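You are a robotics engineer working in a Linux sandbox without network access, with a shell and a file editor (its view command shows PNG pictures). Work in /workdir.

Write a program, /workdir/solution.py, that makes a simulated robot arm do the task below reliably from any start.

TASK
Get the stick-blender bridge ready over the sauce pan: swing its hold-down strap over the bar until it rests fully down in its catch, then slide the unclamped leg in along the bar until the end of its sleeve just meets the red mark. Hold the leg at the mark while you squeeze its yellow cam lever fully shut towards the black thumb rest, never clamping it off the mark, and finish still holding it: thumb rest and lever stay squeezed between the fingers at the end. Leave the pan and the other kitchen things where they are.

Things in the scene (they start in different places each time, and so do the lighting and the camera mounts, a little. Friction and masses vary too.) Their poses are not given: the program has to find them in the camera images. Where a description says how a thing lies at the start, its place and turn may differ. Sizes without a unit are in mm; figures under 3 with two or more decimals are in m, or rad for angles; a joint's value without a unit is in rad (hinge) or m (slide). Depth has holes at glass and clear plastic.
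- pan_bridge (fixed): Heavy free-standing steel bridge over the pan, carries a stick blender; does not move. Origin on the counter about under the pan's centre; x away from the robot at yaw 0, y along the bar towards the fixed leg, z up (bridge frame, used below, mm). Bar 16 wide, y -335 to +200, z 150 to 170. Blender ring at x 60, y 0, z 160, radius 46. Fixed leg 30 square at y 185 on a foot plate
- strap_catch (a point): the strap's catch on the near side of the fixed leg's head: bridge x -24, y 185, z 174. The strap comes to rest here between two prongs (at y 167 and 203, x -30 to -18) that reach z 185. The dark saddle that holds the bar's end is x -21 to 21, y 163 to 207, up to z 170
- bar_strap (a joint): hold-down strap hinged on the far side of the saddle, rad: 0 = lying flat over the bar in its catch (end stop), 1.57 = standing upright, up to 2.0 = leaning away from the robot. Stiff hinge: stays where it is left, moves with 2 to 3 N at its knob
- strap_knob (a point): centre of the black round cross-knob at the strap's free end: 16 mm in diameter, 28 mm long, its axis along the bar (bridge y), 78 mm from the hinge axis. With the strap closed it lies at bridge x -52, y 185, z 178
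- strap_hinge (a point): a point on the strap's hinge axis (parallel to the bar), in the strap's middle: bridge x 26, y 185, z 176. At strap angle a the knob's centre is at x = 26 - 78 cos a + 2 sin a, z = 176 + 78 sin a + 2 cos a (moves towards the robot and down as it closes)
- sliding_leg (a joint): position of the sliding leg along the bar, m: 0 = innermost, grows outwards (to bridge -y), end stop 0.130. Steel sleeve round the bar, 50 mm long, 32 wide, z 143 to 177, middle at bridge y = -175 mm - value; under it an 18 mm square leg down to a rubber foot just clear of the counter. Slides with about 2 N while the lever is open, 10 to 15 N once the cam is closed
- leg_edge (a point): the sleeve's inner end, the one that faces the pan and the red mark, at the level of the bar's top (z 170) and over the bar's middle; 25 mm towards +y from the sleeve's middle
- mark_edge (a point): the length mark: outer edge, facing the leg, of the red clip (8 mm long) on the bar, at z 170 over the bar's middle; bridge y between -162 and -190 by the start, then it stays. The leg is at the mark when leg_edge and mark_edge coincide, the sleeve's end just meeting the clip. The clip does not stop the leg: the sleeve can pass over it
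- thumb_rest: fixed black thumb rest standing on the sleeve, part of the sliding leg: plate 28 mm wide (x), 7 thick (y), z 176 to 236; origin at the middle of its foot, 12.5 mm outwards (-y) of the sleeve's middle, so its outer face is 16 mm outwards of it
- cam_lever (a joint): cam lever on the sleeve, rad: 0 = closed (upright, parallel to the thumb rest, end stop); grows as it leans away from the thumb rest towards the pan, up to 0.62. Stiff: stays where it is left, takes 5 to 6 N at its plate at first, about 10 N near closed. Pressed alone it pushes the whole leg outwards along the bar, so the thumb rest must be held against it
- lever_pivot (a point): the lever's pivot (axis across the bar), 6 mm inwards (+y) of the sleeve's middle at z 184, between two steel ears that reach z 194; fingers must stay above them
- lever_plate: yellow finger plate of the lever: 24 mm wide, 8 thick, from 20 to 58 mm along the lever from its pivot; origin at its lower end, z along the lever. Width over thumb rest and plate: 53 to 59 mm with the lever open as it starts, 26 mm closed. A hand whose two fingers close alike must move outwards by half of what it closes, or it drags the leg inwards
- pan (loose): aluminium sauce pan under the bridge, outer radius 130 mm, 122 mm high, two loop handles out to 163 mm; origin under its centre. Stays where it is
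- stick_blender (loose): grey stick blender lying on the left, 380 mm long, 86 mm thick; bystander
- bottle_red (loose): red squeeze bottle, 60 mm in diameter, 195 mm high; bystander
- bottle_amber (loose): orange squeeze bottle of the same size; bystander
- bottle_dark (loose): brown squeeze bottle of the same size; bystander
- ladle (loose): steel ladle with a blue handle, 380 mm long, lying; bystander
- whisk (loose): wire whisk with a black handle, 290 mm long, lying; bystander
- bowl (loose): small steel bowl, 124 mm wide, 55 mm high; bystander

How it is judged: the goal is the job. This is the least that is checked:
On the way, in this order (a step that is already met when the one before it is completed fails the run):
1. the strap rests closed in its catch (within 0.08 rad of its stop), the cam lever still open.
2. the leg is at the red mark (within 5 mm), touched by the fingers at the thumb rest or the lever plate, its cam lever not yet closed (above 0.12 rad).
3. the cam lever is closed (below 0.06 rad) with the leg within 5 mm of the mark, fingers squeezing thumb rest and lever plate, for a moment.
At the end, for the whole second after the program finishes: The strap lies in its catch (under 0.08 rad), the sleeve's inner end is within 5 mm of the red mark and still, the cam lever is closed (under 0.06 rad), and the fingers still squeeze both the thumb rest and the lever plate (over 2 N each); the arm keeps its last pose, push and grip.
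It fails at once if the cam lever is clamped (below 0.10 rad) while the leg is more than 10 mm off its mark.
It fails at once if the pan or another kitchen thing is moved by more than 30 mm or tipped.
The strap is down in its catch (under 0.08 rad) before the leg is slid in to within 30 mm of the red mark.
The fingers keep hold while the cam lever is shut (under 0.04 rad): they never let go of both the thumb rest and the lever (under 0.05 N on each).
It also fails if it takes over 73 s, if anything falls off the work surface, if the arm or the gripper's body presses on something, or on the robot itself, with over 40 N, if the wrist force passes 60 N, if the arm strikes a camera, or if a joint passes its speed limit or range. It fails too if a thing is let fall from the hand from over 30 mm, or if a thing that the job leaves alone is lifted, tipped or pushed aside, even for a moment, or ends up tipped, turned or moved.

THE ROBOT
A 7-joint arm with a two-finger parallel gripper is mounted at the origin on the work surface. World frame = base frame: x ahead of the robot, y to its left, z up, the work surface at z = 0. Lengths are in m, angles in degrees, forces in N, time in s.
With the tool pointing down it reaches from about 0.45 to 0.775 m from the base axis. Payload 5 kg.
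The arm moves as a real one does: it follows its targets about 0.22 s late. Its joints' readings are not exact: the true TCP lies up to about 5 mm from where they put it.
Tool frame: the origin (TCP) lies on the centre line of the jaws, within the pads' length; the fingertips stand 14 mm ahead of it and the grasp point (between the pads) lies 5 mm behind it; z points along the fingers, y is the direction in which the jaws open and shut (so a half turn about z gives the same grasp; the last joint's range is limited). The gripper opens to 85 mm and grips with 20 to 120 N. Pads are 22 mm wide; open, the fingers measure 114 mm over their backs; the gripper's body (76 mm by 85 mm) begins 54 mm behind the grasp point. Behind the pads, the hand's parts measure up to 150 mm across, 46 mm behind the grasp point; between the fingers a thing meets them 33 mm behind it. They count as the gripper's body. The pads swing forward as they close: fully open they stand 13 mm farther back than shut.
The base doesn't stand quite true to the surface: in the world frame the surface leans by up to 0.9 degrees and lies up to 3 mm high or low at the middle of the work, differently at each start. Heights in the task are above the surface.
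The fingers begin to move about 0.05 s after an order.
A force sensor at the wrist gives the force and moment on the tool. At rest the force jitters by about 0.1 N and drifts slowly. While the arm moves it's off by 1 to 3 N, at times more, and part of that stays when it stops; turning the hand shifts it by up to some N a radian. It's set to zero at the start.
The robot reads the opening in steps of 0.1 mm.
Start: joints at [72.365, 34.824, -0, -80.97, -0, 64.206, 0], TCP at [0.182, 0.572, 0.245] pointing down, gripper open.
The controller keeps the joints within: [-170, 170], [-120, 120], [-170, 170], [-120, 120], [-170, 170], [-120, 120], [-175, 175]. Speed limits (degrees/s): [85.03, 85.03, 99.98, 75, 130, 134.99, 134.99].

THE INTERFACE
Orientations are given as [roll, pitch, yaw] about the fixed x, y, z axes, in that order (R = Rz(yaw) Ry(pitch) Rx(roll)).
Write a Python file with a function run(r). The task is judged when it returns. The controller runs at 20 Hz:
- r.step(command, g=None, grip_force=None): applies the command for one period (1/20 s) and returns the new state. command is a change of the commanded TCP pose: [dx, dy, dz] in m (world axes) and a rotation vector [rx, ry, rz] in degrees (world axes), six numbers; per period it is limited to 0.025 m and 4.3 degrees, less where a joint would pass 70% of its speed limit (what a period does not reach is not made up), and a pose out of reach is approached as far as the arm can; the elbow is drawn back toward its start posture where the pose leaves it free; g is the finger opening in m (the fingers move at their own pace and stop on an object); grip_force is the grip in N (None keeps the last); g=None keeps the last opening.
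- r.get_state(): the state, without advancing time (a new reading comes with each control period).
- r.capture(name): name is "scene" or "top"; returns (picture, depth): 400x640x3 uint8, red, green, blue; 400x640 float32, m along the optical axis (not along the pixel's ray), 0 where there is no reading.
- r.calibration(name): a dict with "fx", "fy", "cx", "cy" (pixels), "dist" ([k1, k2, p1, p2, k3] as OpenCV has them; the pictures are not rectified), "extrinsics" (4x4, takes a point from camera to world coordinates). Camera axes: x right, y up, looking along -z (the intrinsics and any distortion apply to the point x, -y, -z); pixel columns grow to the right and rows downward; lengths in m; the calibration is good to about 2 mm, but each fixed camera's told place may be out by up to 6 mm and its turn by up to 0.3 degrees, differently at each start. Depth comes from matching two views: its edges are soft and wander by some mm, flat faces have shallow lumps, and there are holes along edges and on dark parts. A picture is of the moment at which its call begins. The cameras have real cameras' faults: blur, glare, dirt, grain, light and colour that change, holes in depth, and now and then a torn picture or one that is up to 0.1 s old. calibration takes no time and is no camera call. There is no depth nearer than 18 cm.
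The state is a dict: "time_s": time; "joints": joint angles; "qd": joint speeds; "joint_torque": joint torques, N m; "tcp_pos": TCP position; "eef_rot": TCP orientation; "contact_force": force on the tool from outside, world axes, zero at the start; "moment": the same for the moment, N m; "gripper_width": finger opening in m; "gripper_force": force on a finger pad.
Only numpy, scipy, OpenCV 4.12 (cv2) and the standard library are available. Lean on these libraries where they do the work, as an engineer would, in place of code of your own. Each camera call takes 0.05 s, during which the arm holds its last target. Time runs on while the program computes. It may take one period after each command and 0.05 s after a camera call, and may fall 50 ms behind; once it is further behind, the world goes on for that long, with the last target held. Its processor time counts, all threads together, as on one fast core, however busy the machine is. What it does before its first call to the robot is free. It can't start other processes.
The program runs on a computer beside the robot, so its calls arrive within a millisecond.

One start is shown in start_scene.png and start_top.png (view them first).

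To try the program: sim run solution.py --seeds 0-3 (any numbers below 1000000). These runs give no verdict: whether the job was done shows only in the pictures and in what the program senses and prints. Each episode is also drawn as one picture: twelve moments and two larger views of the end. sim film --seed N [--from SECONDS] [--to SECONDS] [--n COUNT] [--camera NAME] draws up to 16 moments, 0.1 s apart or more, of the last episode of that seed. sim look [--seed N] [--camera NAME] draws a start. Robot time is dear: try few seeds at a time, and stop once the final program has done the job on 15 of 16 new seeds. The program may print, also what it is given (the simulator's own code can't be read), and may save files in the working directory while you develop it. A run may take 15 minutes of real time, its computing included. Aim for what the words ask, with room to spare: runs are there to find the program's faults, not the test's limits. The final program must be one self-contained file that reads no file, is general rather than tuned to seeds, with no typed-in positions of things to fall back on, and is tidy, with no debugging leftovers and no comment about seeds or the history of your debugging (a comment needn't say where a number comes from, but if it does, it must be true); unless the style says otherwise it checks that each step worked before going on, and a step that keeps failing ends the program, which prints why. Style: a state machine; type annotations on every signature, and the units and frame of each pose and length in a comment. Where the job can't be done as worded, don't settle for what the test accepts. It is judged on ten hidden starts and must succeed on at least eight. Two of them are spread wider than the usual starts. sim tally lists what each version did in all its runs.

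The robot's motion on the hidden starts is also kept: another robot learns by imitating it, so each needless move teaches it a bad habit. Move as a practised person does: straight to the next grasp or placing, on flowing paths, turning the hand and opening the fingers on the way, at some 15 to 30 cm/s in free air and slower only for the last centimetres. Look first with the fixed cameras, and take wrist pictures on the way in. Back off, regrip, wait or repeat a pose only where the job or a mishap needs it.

View /workdir/start_scene.png

View /workdir/start_top.png

```bash
cd /workdir; ls -la; sim --help; nproc; python3 -V
```

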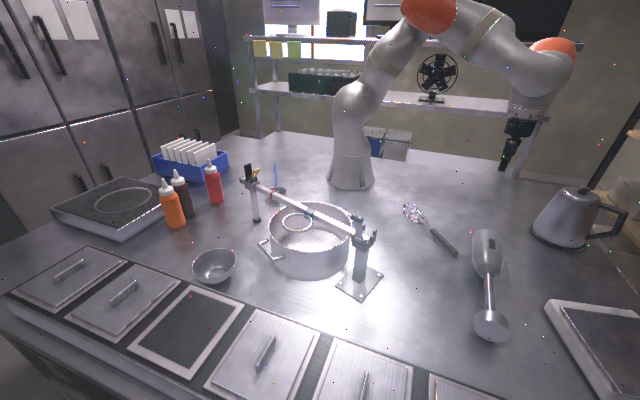

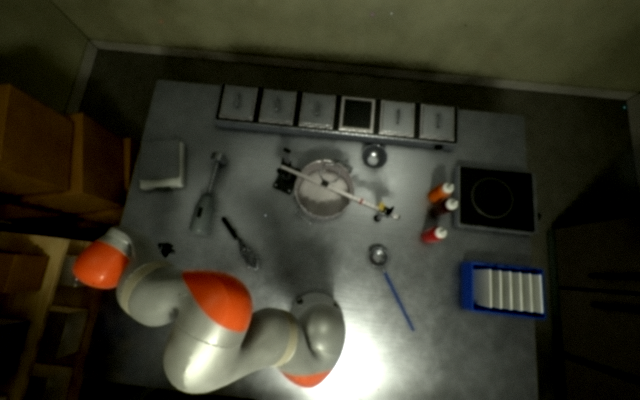

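```text
total 692
drwxr-xr-x  3 agent agent   4096 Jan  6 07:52 .
drwxr-xr-x 23 root  root    4096 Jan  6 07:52 ..
drwxr-xr-x  2 agent agent   4096 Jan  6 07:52 pics
-rw-r--r--  1 agent agent 382269 Jan  1  1970 start_scene.png
-rw-r--r--  1 agent agent 310376 Jan  1  1970 start_top.png
usage: sim [-h] {run,look,film,tally} ...

positional arguments:
  {run,look,film,tally}

options:
  -h, --help            show this help message and exit
4
Python 3.13.15
```

```bash
cd /workdir; for c in run look film tally; do sim $c --help; done; mkdir -p data
cat > grab.py <<'E'
import numpy as np, pickle, time, os
def run(r):
    d={'st':r.get_state()}
    for n in ('scene','top'):
        d[n+'_cal']=r.calibration(n)
        d[n]=[r.capture(n) for _ in range(6)]
    print(d['st'],d['scene_cal'],d['top_cal'])
    k=len(os.listdir('/workdir/data'))
    pickle.dump(d,open('/workdir/data/g%d.pkl'%time.time_ns(),'wb'))
E
sim run grab.py --seeds 0-1; ls data pics
```

```text
usage: sim run [-h] [--seeds SEEDS] [--film] program

positional arguments:
  program

options:
  -h, --help     show this help message and exit
  --seeds SEEDS
  --film
usage: sim look [-h] [--seed SEED] [--camera CAMERA]

options:
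  -h, --help       show this help message and exit
  --seed SEED
  --camera CAMERA
usage: sim film [-h] [--seed SEED] [--from START] [--to STOP] [--n N]
                [--camera CAMERA]

options:
  -h, --help       show this help message and exit
  --seed SEED
  --from START
  --to STOP
  --n N
  --camera CAMERA
usage: sim tally [-h] [program]

positional arguments:
  program

options:
  -h, --help  show this help message and exit
seed 0: ran (1.95 s, 0.05 s of it while the program computed)
  peaks (forces smoothed over 0.04 s; joint_speed as a share of its limit): {'wrist_N': 0.02, 'joint_speed': 0.0}
  printed:
    {'time_s': 0.0, 'joints': array([ 7.23644762e+01,  3.48243334e+01,  1.88835876e-04, -8.09703375e+01,
           -6.02383288e-07,  6.42054567e+01,  1.79906400e-04]), 'qd': array([-0.09207895, -0.03460537, -0.08020148,  0.01106319,  0.03737385,
            0.14290988,  0.01063562]), 'joint_torque': array([-1.88440362e-01, -5.84455995e+01, -6.17688222e-01,  2.37381528e+01,
           -6.48571882e-01,  3.74905431e-02,  1.31232397e-02]), 'tcp_pos': array([0.18177147, 0.57179208, 0.24532189]), 'eef_rot': array([-1.79999893e+02,  1.27514884e-04,  7.23644516e+01]), 'contact_force': array([0., 0., 0.]), 'moment': array([-0.00142449, -0.00092141, -0.00214265]), 'gripper_force': 0.0, 'gripper_width': 0.085426} {'fx': 274.59259259259255, 'fy': 274.59259259259255, 'cx': 319.5, 'cy': 199.5, 'dist': array([-0.0091,  0.0116,  0.    ,  0.    ,  0.    ]), 'extrinsics': array([[-0.34488853, -0.49948349,  0.79471262,  1.18834206],
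           [ 0.93851005, -0.19778492,  0.28298412,  0.29305847],
           [ 0.01583628,  0.84344375,  0.53698403,  0.6552865 ],
           [ 0.        ,  0.        ,  0.        ,  1.        ]])} {'fx': 291.02222222222224, 'fy': 291.02222222222224, 'cx': 317.7222222222222, 'cy': 204.23333333333332, 'dist': array([0., 0., 0., 0., 0.]), 'extrinsics': array([[-0.02519815,  0.97881798, -0.2031758 ,  0.22435465],
           [-0.99962717, -0.02680878, -0.00517859,  0.0095966 ],
           [-0.0105158 ,  0.20296956,  0.97912858,  1.32983276],
           [ 0.        ,  0.        ,  0.        ,  1.        ]])}
seed 1: ran (1.9 s)
  peaks (forces smoothed over 0.04 s; joint_speed as a share of its limit): {'wrist_N': 0.02, 'joint_speed': 0.0}
  printed:
    {'time_s': 0.0, 'joints': array([ 7.23645875e+01,  3.48244405e+01,  2.23858005e-05, -8.09704506e+01,
            3.75020290e-05,  6.42057747e+01, -4.87448087e-05]), 'qd': array([-0.07464152, -0.00159029,  0.09540058,  0.07427914,  0.04903486,
            0.06616565,  0.03699334]), 'joint_torque': array([-7.04812952e-01, -5.79964048e+01, -8.48734573e-01,  2.39320124e+01,
           -6.62032040e-01,  8.52107618e-03,  1.28795839e-02]), 'tcp_pos': array([0.18177092, 0.57178942, 0.24532006]), 'eef_rot': array([-1.79999953e+02,  6.65753740e-04,  7.23646383e+01]), 'contact_force': array([0., 0., 0.]), 'moment': array([ 0.00211439, -0.00483763,  0.00143126]), 'gripper_force': 0.0, 'gripper_width': 0.085426} {'fx': 274.59259259259255, 'fy': 274.59259259259255, 'cx': 319.5, 'cy': 199.5, 'dist': array([-0.0091,  0.0116,  0.    ,  0.    ,  0.    ]), 'extrinsics': array([[-0.30888794, -0.47584372,  0.82350531,  1.19849774],
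           [ 0.9510331 , -0.16467755,  0.26156709,  0.27760527],
           [ 0.01114778,  0.86397573,  0.50341004,  0.6027148 ],
           [ 0.        ,  0.        ,  0.        ,  1.        ]])} {'fx': 291.02222222222224, 'fy': 291.02222222222224, 'cx': 317.7222222222222, 'cy': 204.23333333333332, 'dist': array([0., 0., 0., 0., 0.]), 'extrinsics': array([[-3.98394330e-02,  9.79231976e-01, -1.98790233e-01,
             2.23274910e-01],
           [-9.99172958e-01, -4.06619766e-02, -5.54534906e-05,
             3.23819246e-02],
           [-8.13750562e-03,  1.98623615e-01,  9.80042061e-01,
             1.35116625e+00],
           [ 0.00000000e+00,  0.00000000e+00,  0.00000000e+00,
             1.00000000e+00]])}
2 run
data:
g1799222077581071263.pkl
g1799222077909892940.pkl

pics:
```

```bash
cd /workdir; rm data/*; cat > grab.py <<'E'
import numpy as np, pickle, time, os
def run(r):
    d={'st':r.get_state()}
    for n in ('scene','top'):
        d[n+'_cal']=r.calibration(n)
        d[n]=[r.capture(n) for _ in range(6)]
    f='/workdir/data/g%d.pkl'%time.time_ns()
    print(f)
    pickle.dump(d,open(f,'wb'))
E
sim run grab.py --seeds 0-11 > grab.log; python3 - <<'E'
import re,os
t=open('/workdir/grab.log').read()
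for s,f in re.findall(r'seed (\d+):.*?(/workdir/data/g\d+.pkl)',t,re.S): os.rename(f,'/workdir/data/s%s.pkl'%s)
E
ls data pics; sim look --seed 0; sim look --seed 0 --camera xx; python3 -c "import matplotlib"
```

```text
data:
s0.pkl
s1.pkl
s10.pkl
s11.pkl
s2.pkl
s3.pkl
s4.pkl
s5.pkl
s6.pkl
s7.pkl
s8.pkl
s9.pkl

pics:
picture: /workdir/pics/look_1.png
refused: cameras: scene, top
Traceback (most recent call last):
  File "<string>", line 1, in <module>
    import matplotlib
ModuleNotFoundError: No module named 'matplotlib'
```

```bash
cd /workdir; cat > v.py <<'E'
import pickle,numpy as np,cv2
def load(s): return pickle.load(open(f'data/s{s}.pkl','rb'))
def proj(c,P):
    T=np.linalg.inv(c['extrinsics']);q=(np.atleast_2d(P)@T[:3,:3].T+T[:3,3])*[1,-1,-1]
    K=np.array([[c['fx'],0,c['cx']],[0,c['fy'],c['cy']],[0,0,1]])
    return cv2.projectPoints(q,np.zeros(3),np.zeros(3),K,c['dist'])[0][:,0]
if __name__=='__main__':
  for n,w,h in(('scene',220,160),('top',200,145)):
    T=[]
    for s in range(12):
        d=load(s);u,v=proj(d[n+'_cal'],[.6,-.03,.12])[0].astype(int)
        im=d[n][0][0][v-h//2:v+h//2,u-w//2:u+w//2,::-1]
        T.append(cv2.resize(im,(550,400),interpolation=cv2.INTER_CUBIC))
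    cv2.imwrite(f'pics/all_{n}.png',np.vstack([np.hstack(T[i:i+3]) for i in range(0,12,3)]))
E
python3 v.py
```

View /workdir/pics/all_scene.png

View /workdir/pics/all_top.png

View /workdir/pics/look_1.png

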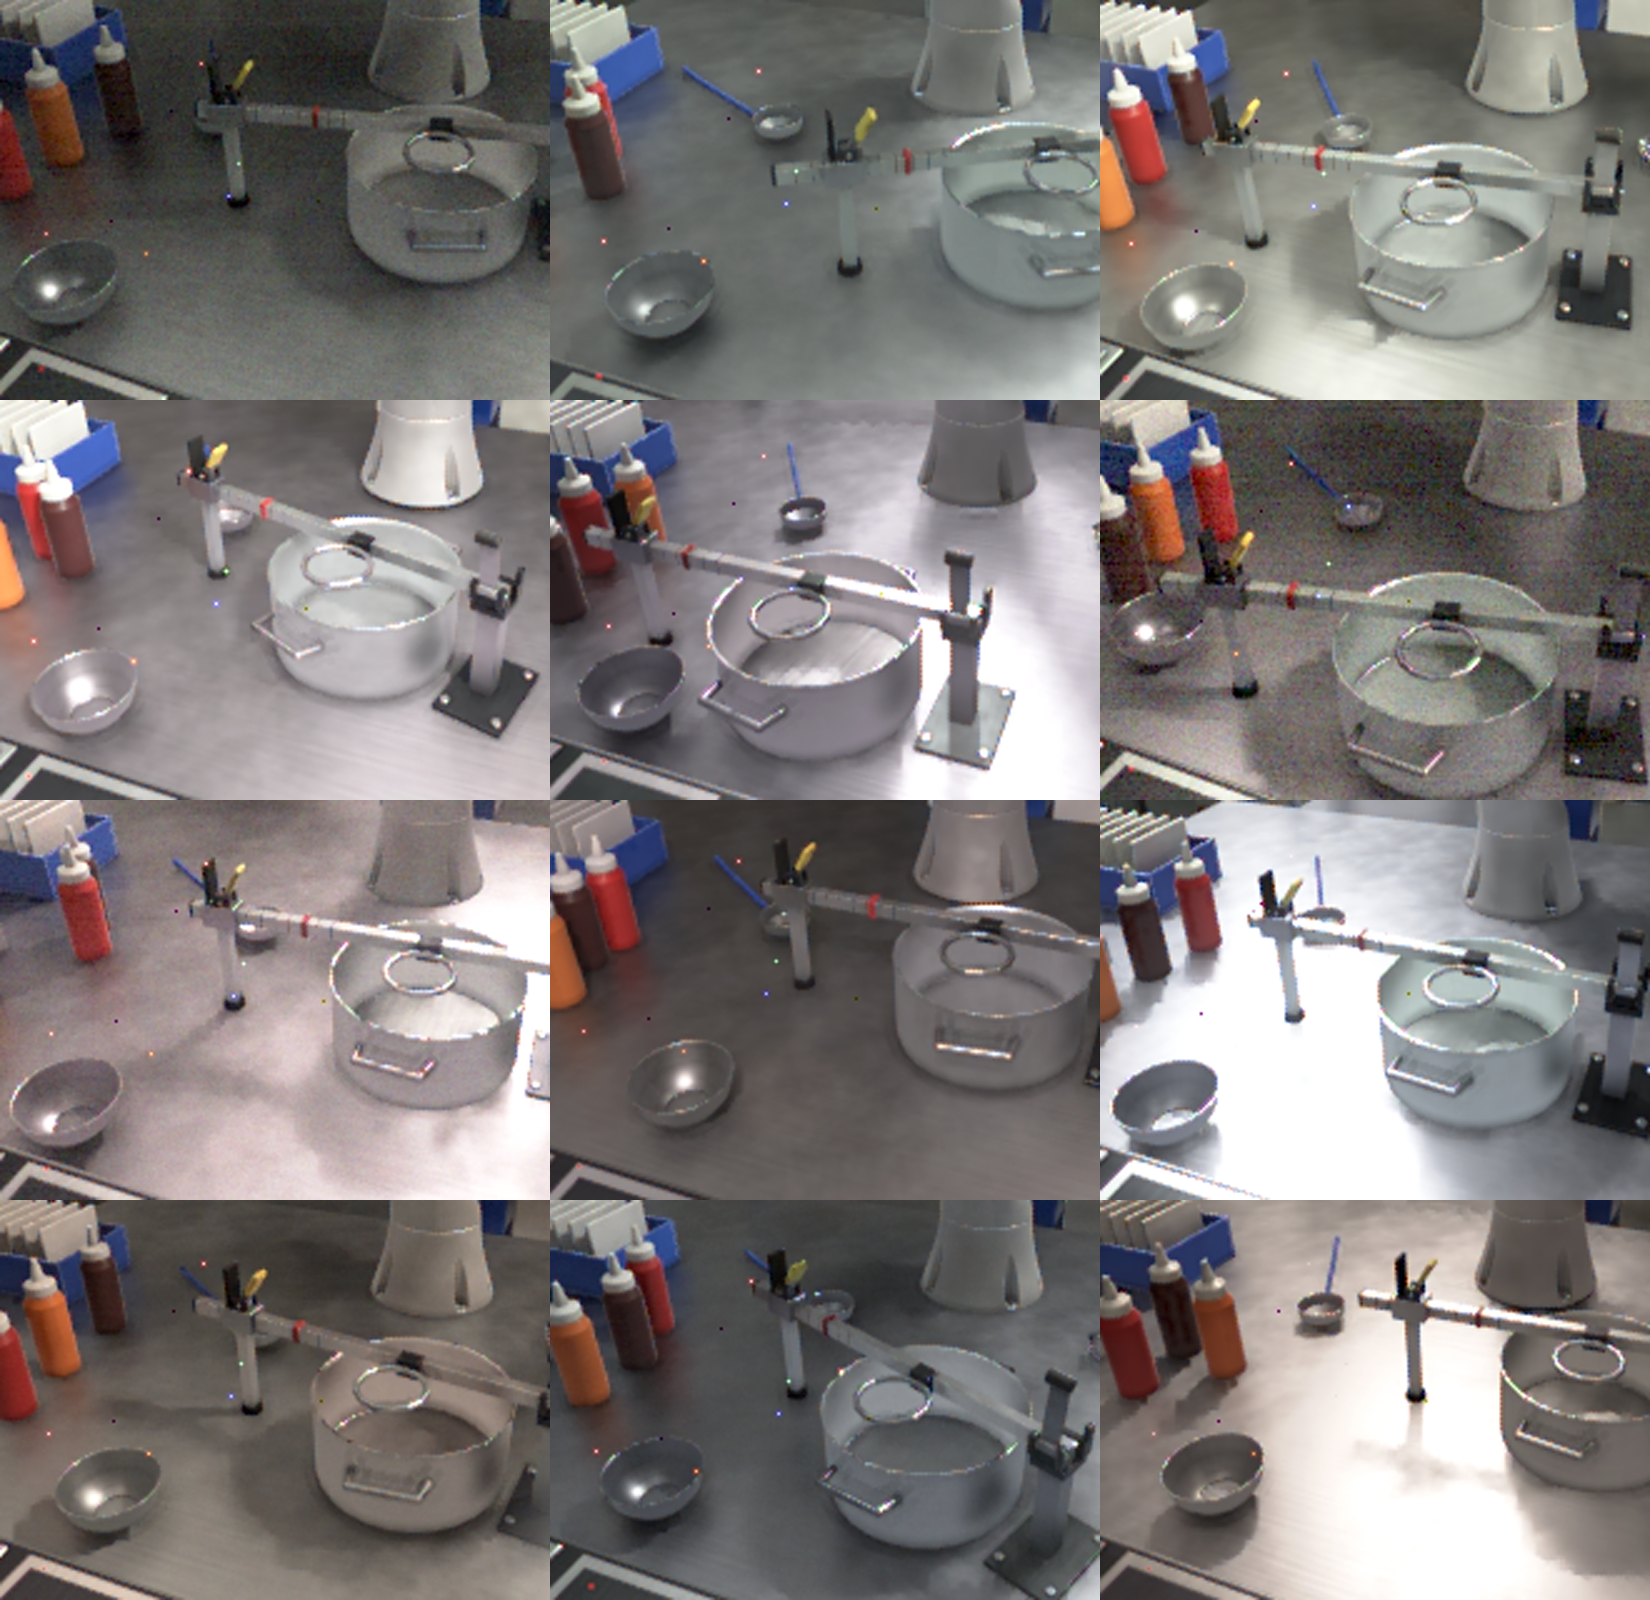

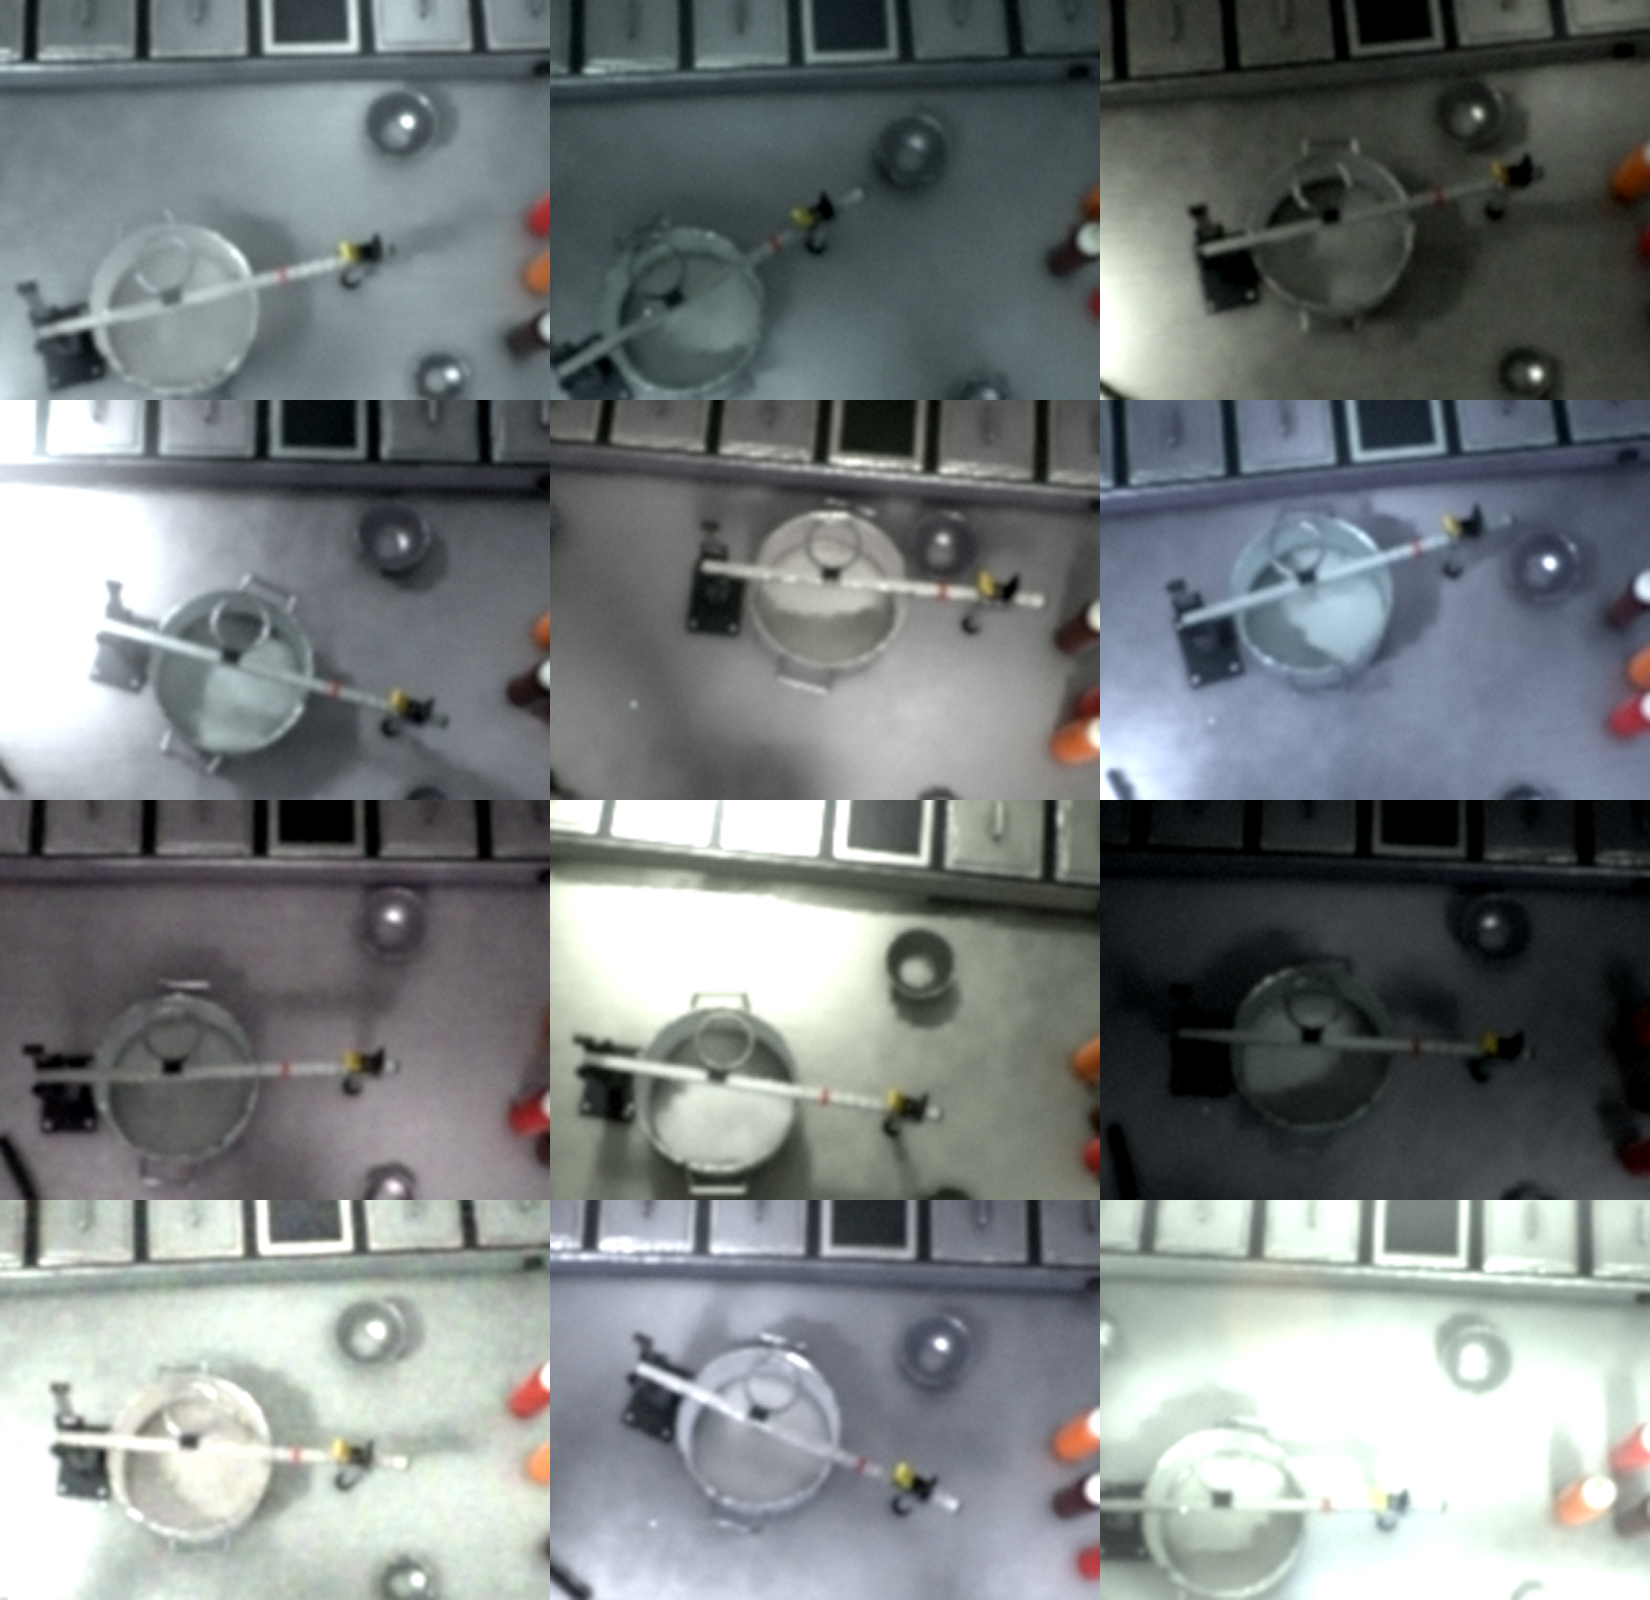

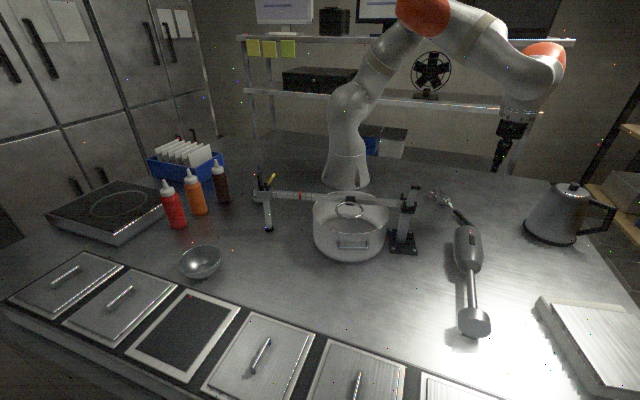

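```bash
cd /workdir; cat > v2.py <<'E'
from v import *
def cloud(c,D):
    K=np.array([[c['fx'],0,c['cx']],[0,c['fy'],c['cy']],[0,0,1]])
    uv=np.stack(np.meshgrid(np.arange(640.),np.arange(400.)),-1).reshape(-1,1,2)
    n=cv2.undistortPoints(uv,K,c['dist']).reshape(400,640,2)
    q=np.dstack([n[...,0]*D,-n[...,1]*D,-D]);T=c['extrinsics']
    return q@T[:3,:3].T+T[:3,3]
if __name__=='__main__':
  R=[]
  for s in (0,4,10,11):
    T=[]
    for n,w,h in(('scene',200,145),('top',200,145)):
        d=load(s);u,v=proj(d[n+'_cal'],[.58,.02,.12])[0].astype(int)
        D=d[n][0][1];z=cloud(d[n+'_cal'],D)[...,2]
        im=cv2.applyColorMap(np.clip((z+.02)/.3*255,0,255).astype('u1'),cv2.COLORMAP_TURBO);im[D==0]=0
        T.append(cv2.resize(im[v-h//2:v+h//2,u-w//2:u+w//2],(800,500),interpolation=cv2.INTER_NEAREST))
    R.append(np.hstack(T))
  cv2.imwrite(f'pics/d.png',np.vstack(R))
  R=[]
  for s in (2,4):
    d=load(s);u,v=proj(d['scene_cal'],[.6,.0,.14])[0].astype(int)
    im=np.mean([a for a,b in d['scene']],0)[v-55:v+65,u-100:u+100,::-1]
    R.append(cv2.resize(im,None,fx=8,fy=8,interpolation=cv2.INTER_CUBIC))
  cv2.imwrite('pics/z.png',np.vstack(R))
  d=load(4)
  for n in ('scene','top'):
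    A=np.array([a for a,b in d[n]],float);B=np.array([b for a,b in d[n]]);m=(B>0).all(0)
    print(n,np.median(A.std(0)),A.mean((1,2)),np.median(B.std(0)[m&(B[0]<1.5)]))
E
python3 v2.py
```

View /workdir/pics/d.png

View /workdir/pics/z.png

```text
scene 3.7267799624996494 [[107.77569922 103.41499219 104.84939453]
 [108.33763672 103.91112891 105.34083594]
 [108.0761875  103.72052344 105.18242578]
 [107.83573828 103.45580469 104.88478516]
 [108.71838672 104.31717187 105.81086719]
 [107.87211719 103.52390234 104.96935156]] 0.0014920814
top 3.9440531887330774 [[84.22999609 80.41008203 70.49283984]
 [84.53923438 80.71648047 70.81950781]
 [83.53703125 79.742      69.89549219]
 [84.49427734 80.66664062 70.73288672]
 [83.39301172 79.59541797 69.80506641]
 [83.82733203 80.01906641 70.13781641]] 0.0035075706
[ WARN:0@6.274] global loadsave.cpp:1063 imwrite_ Unsupported depth image for selected encoder is fallbacked to CV_8U.
```

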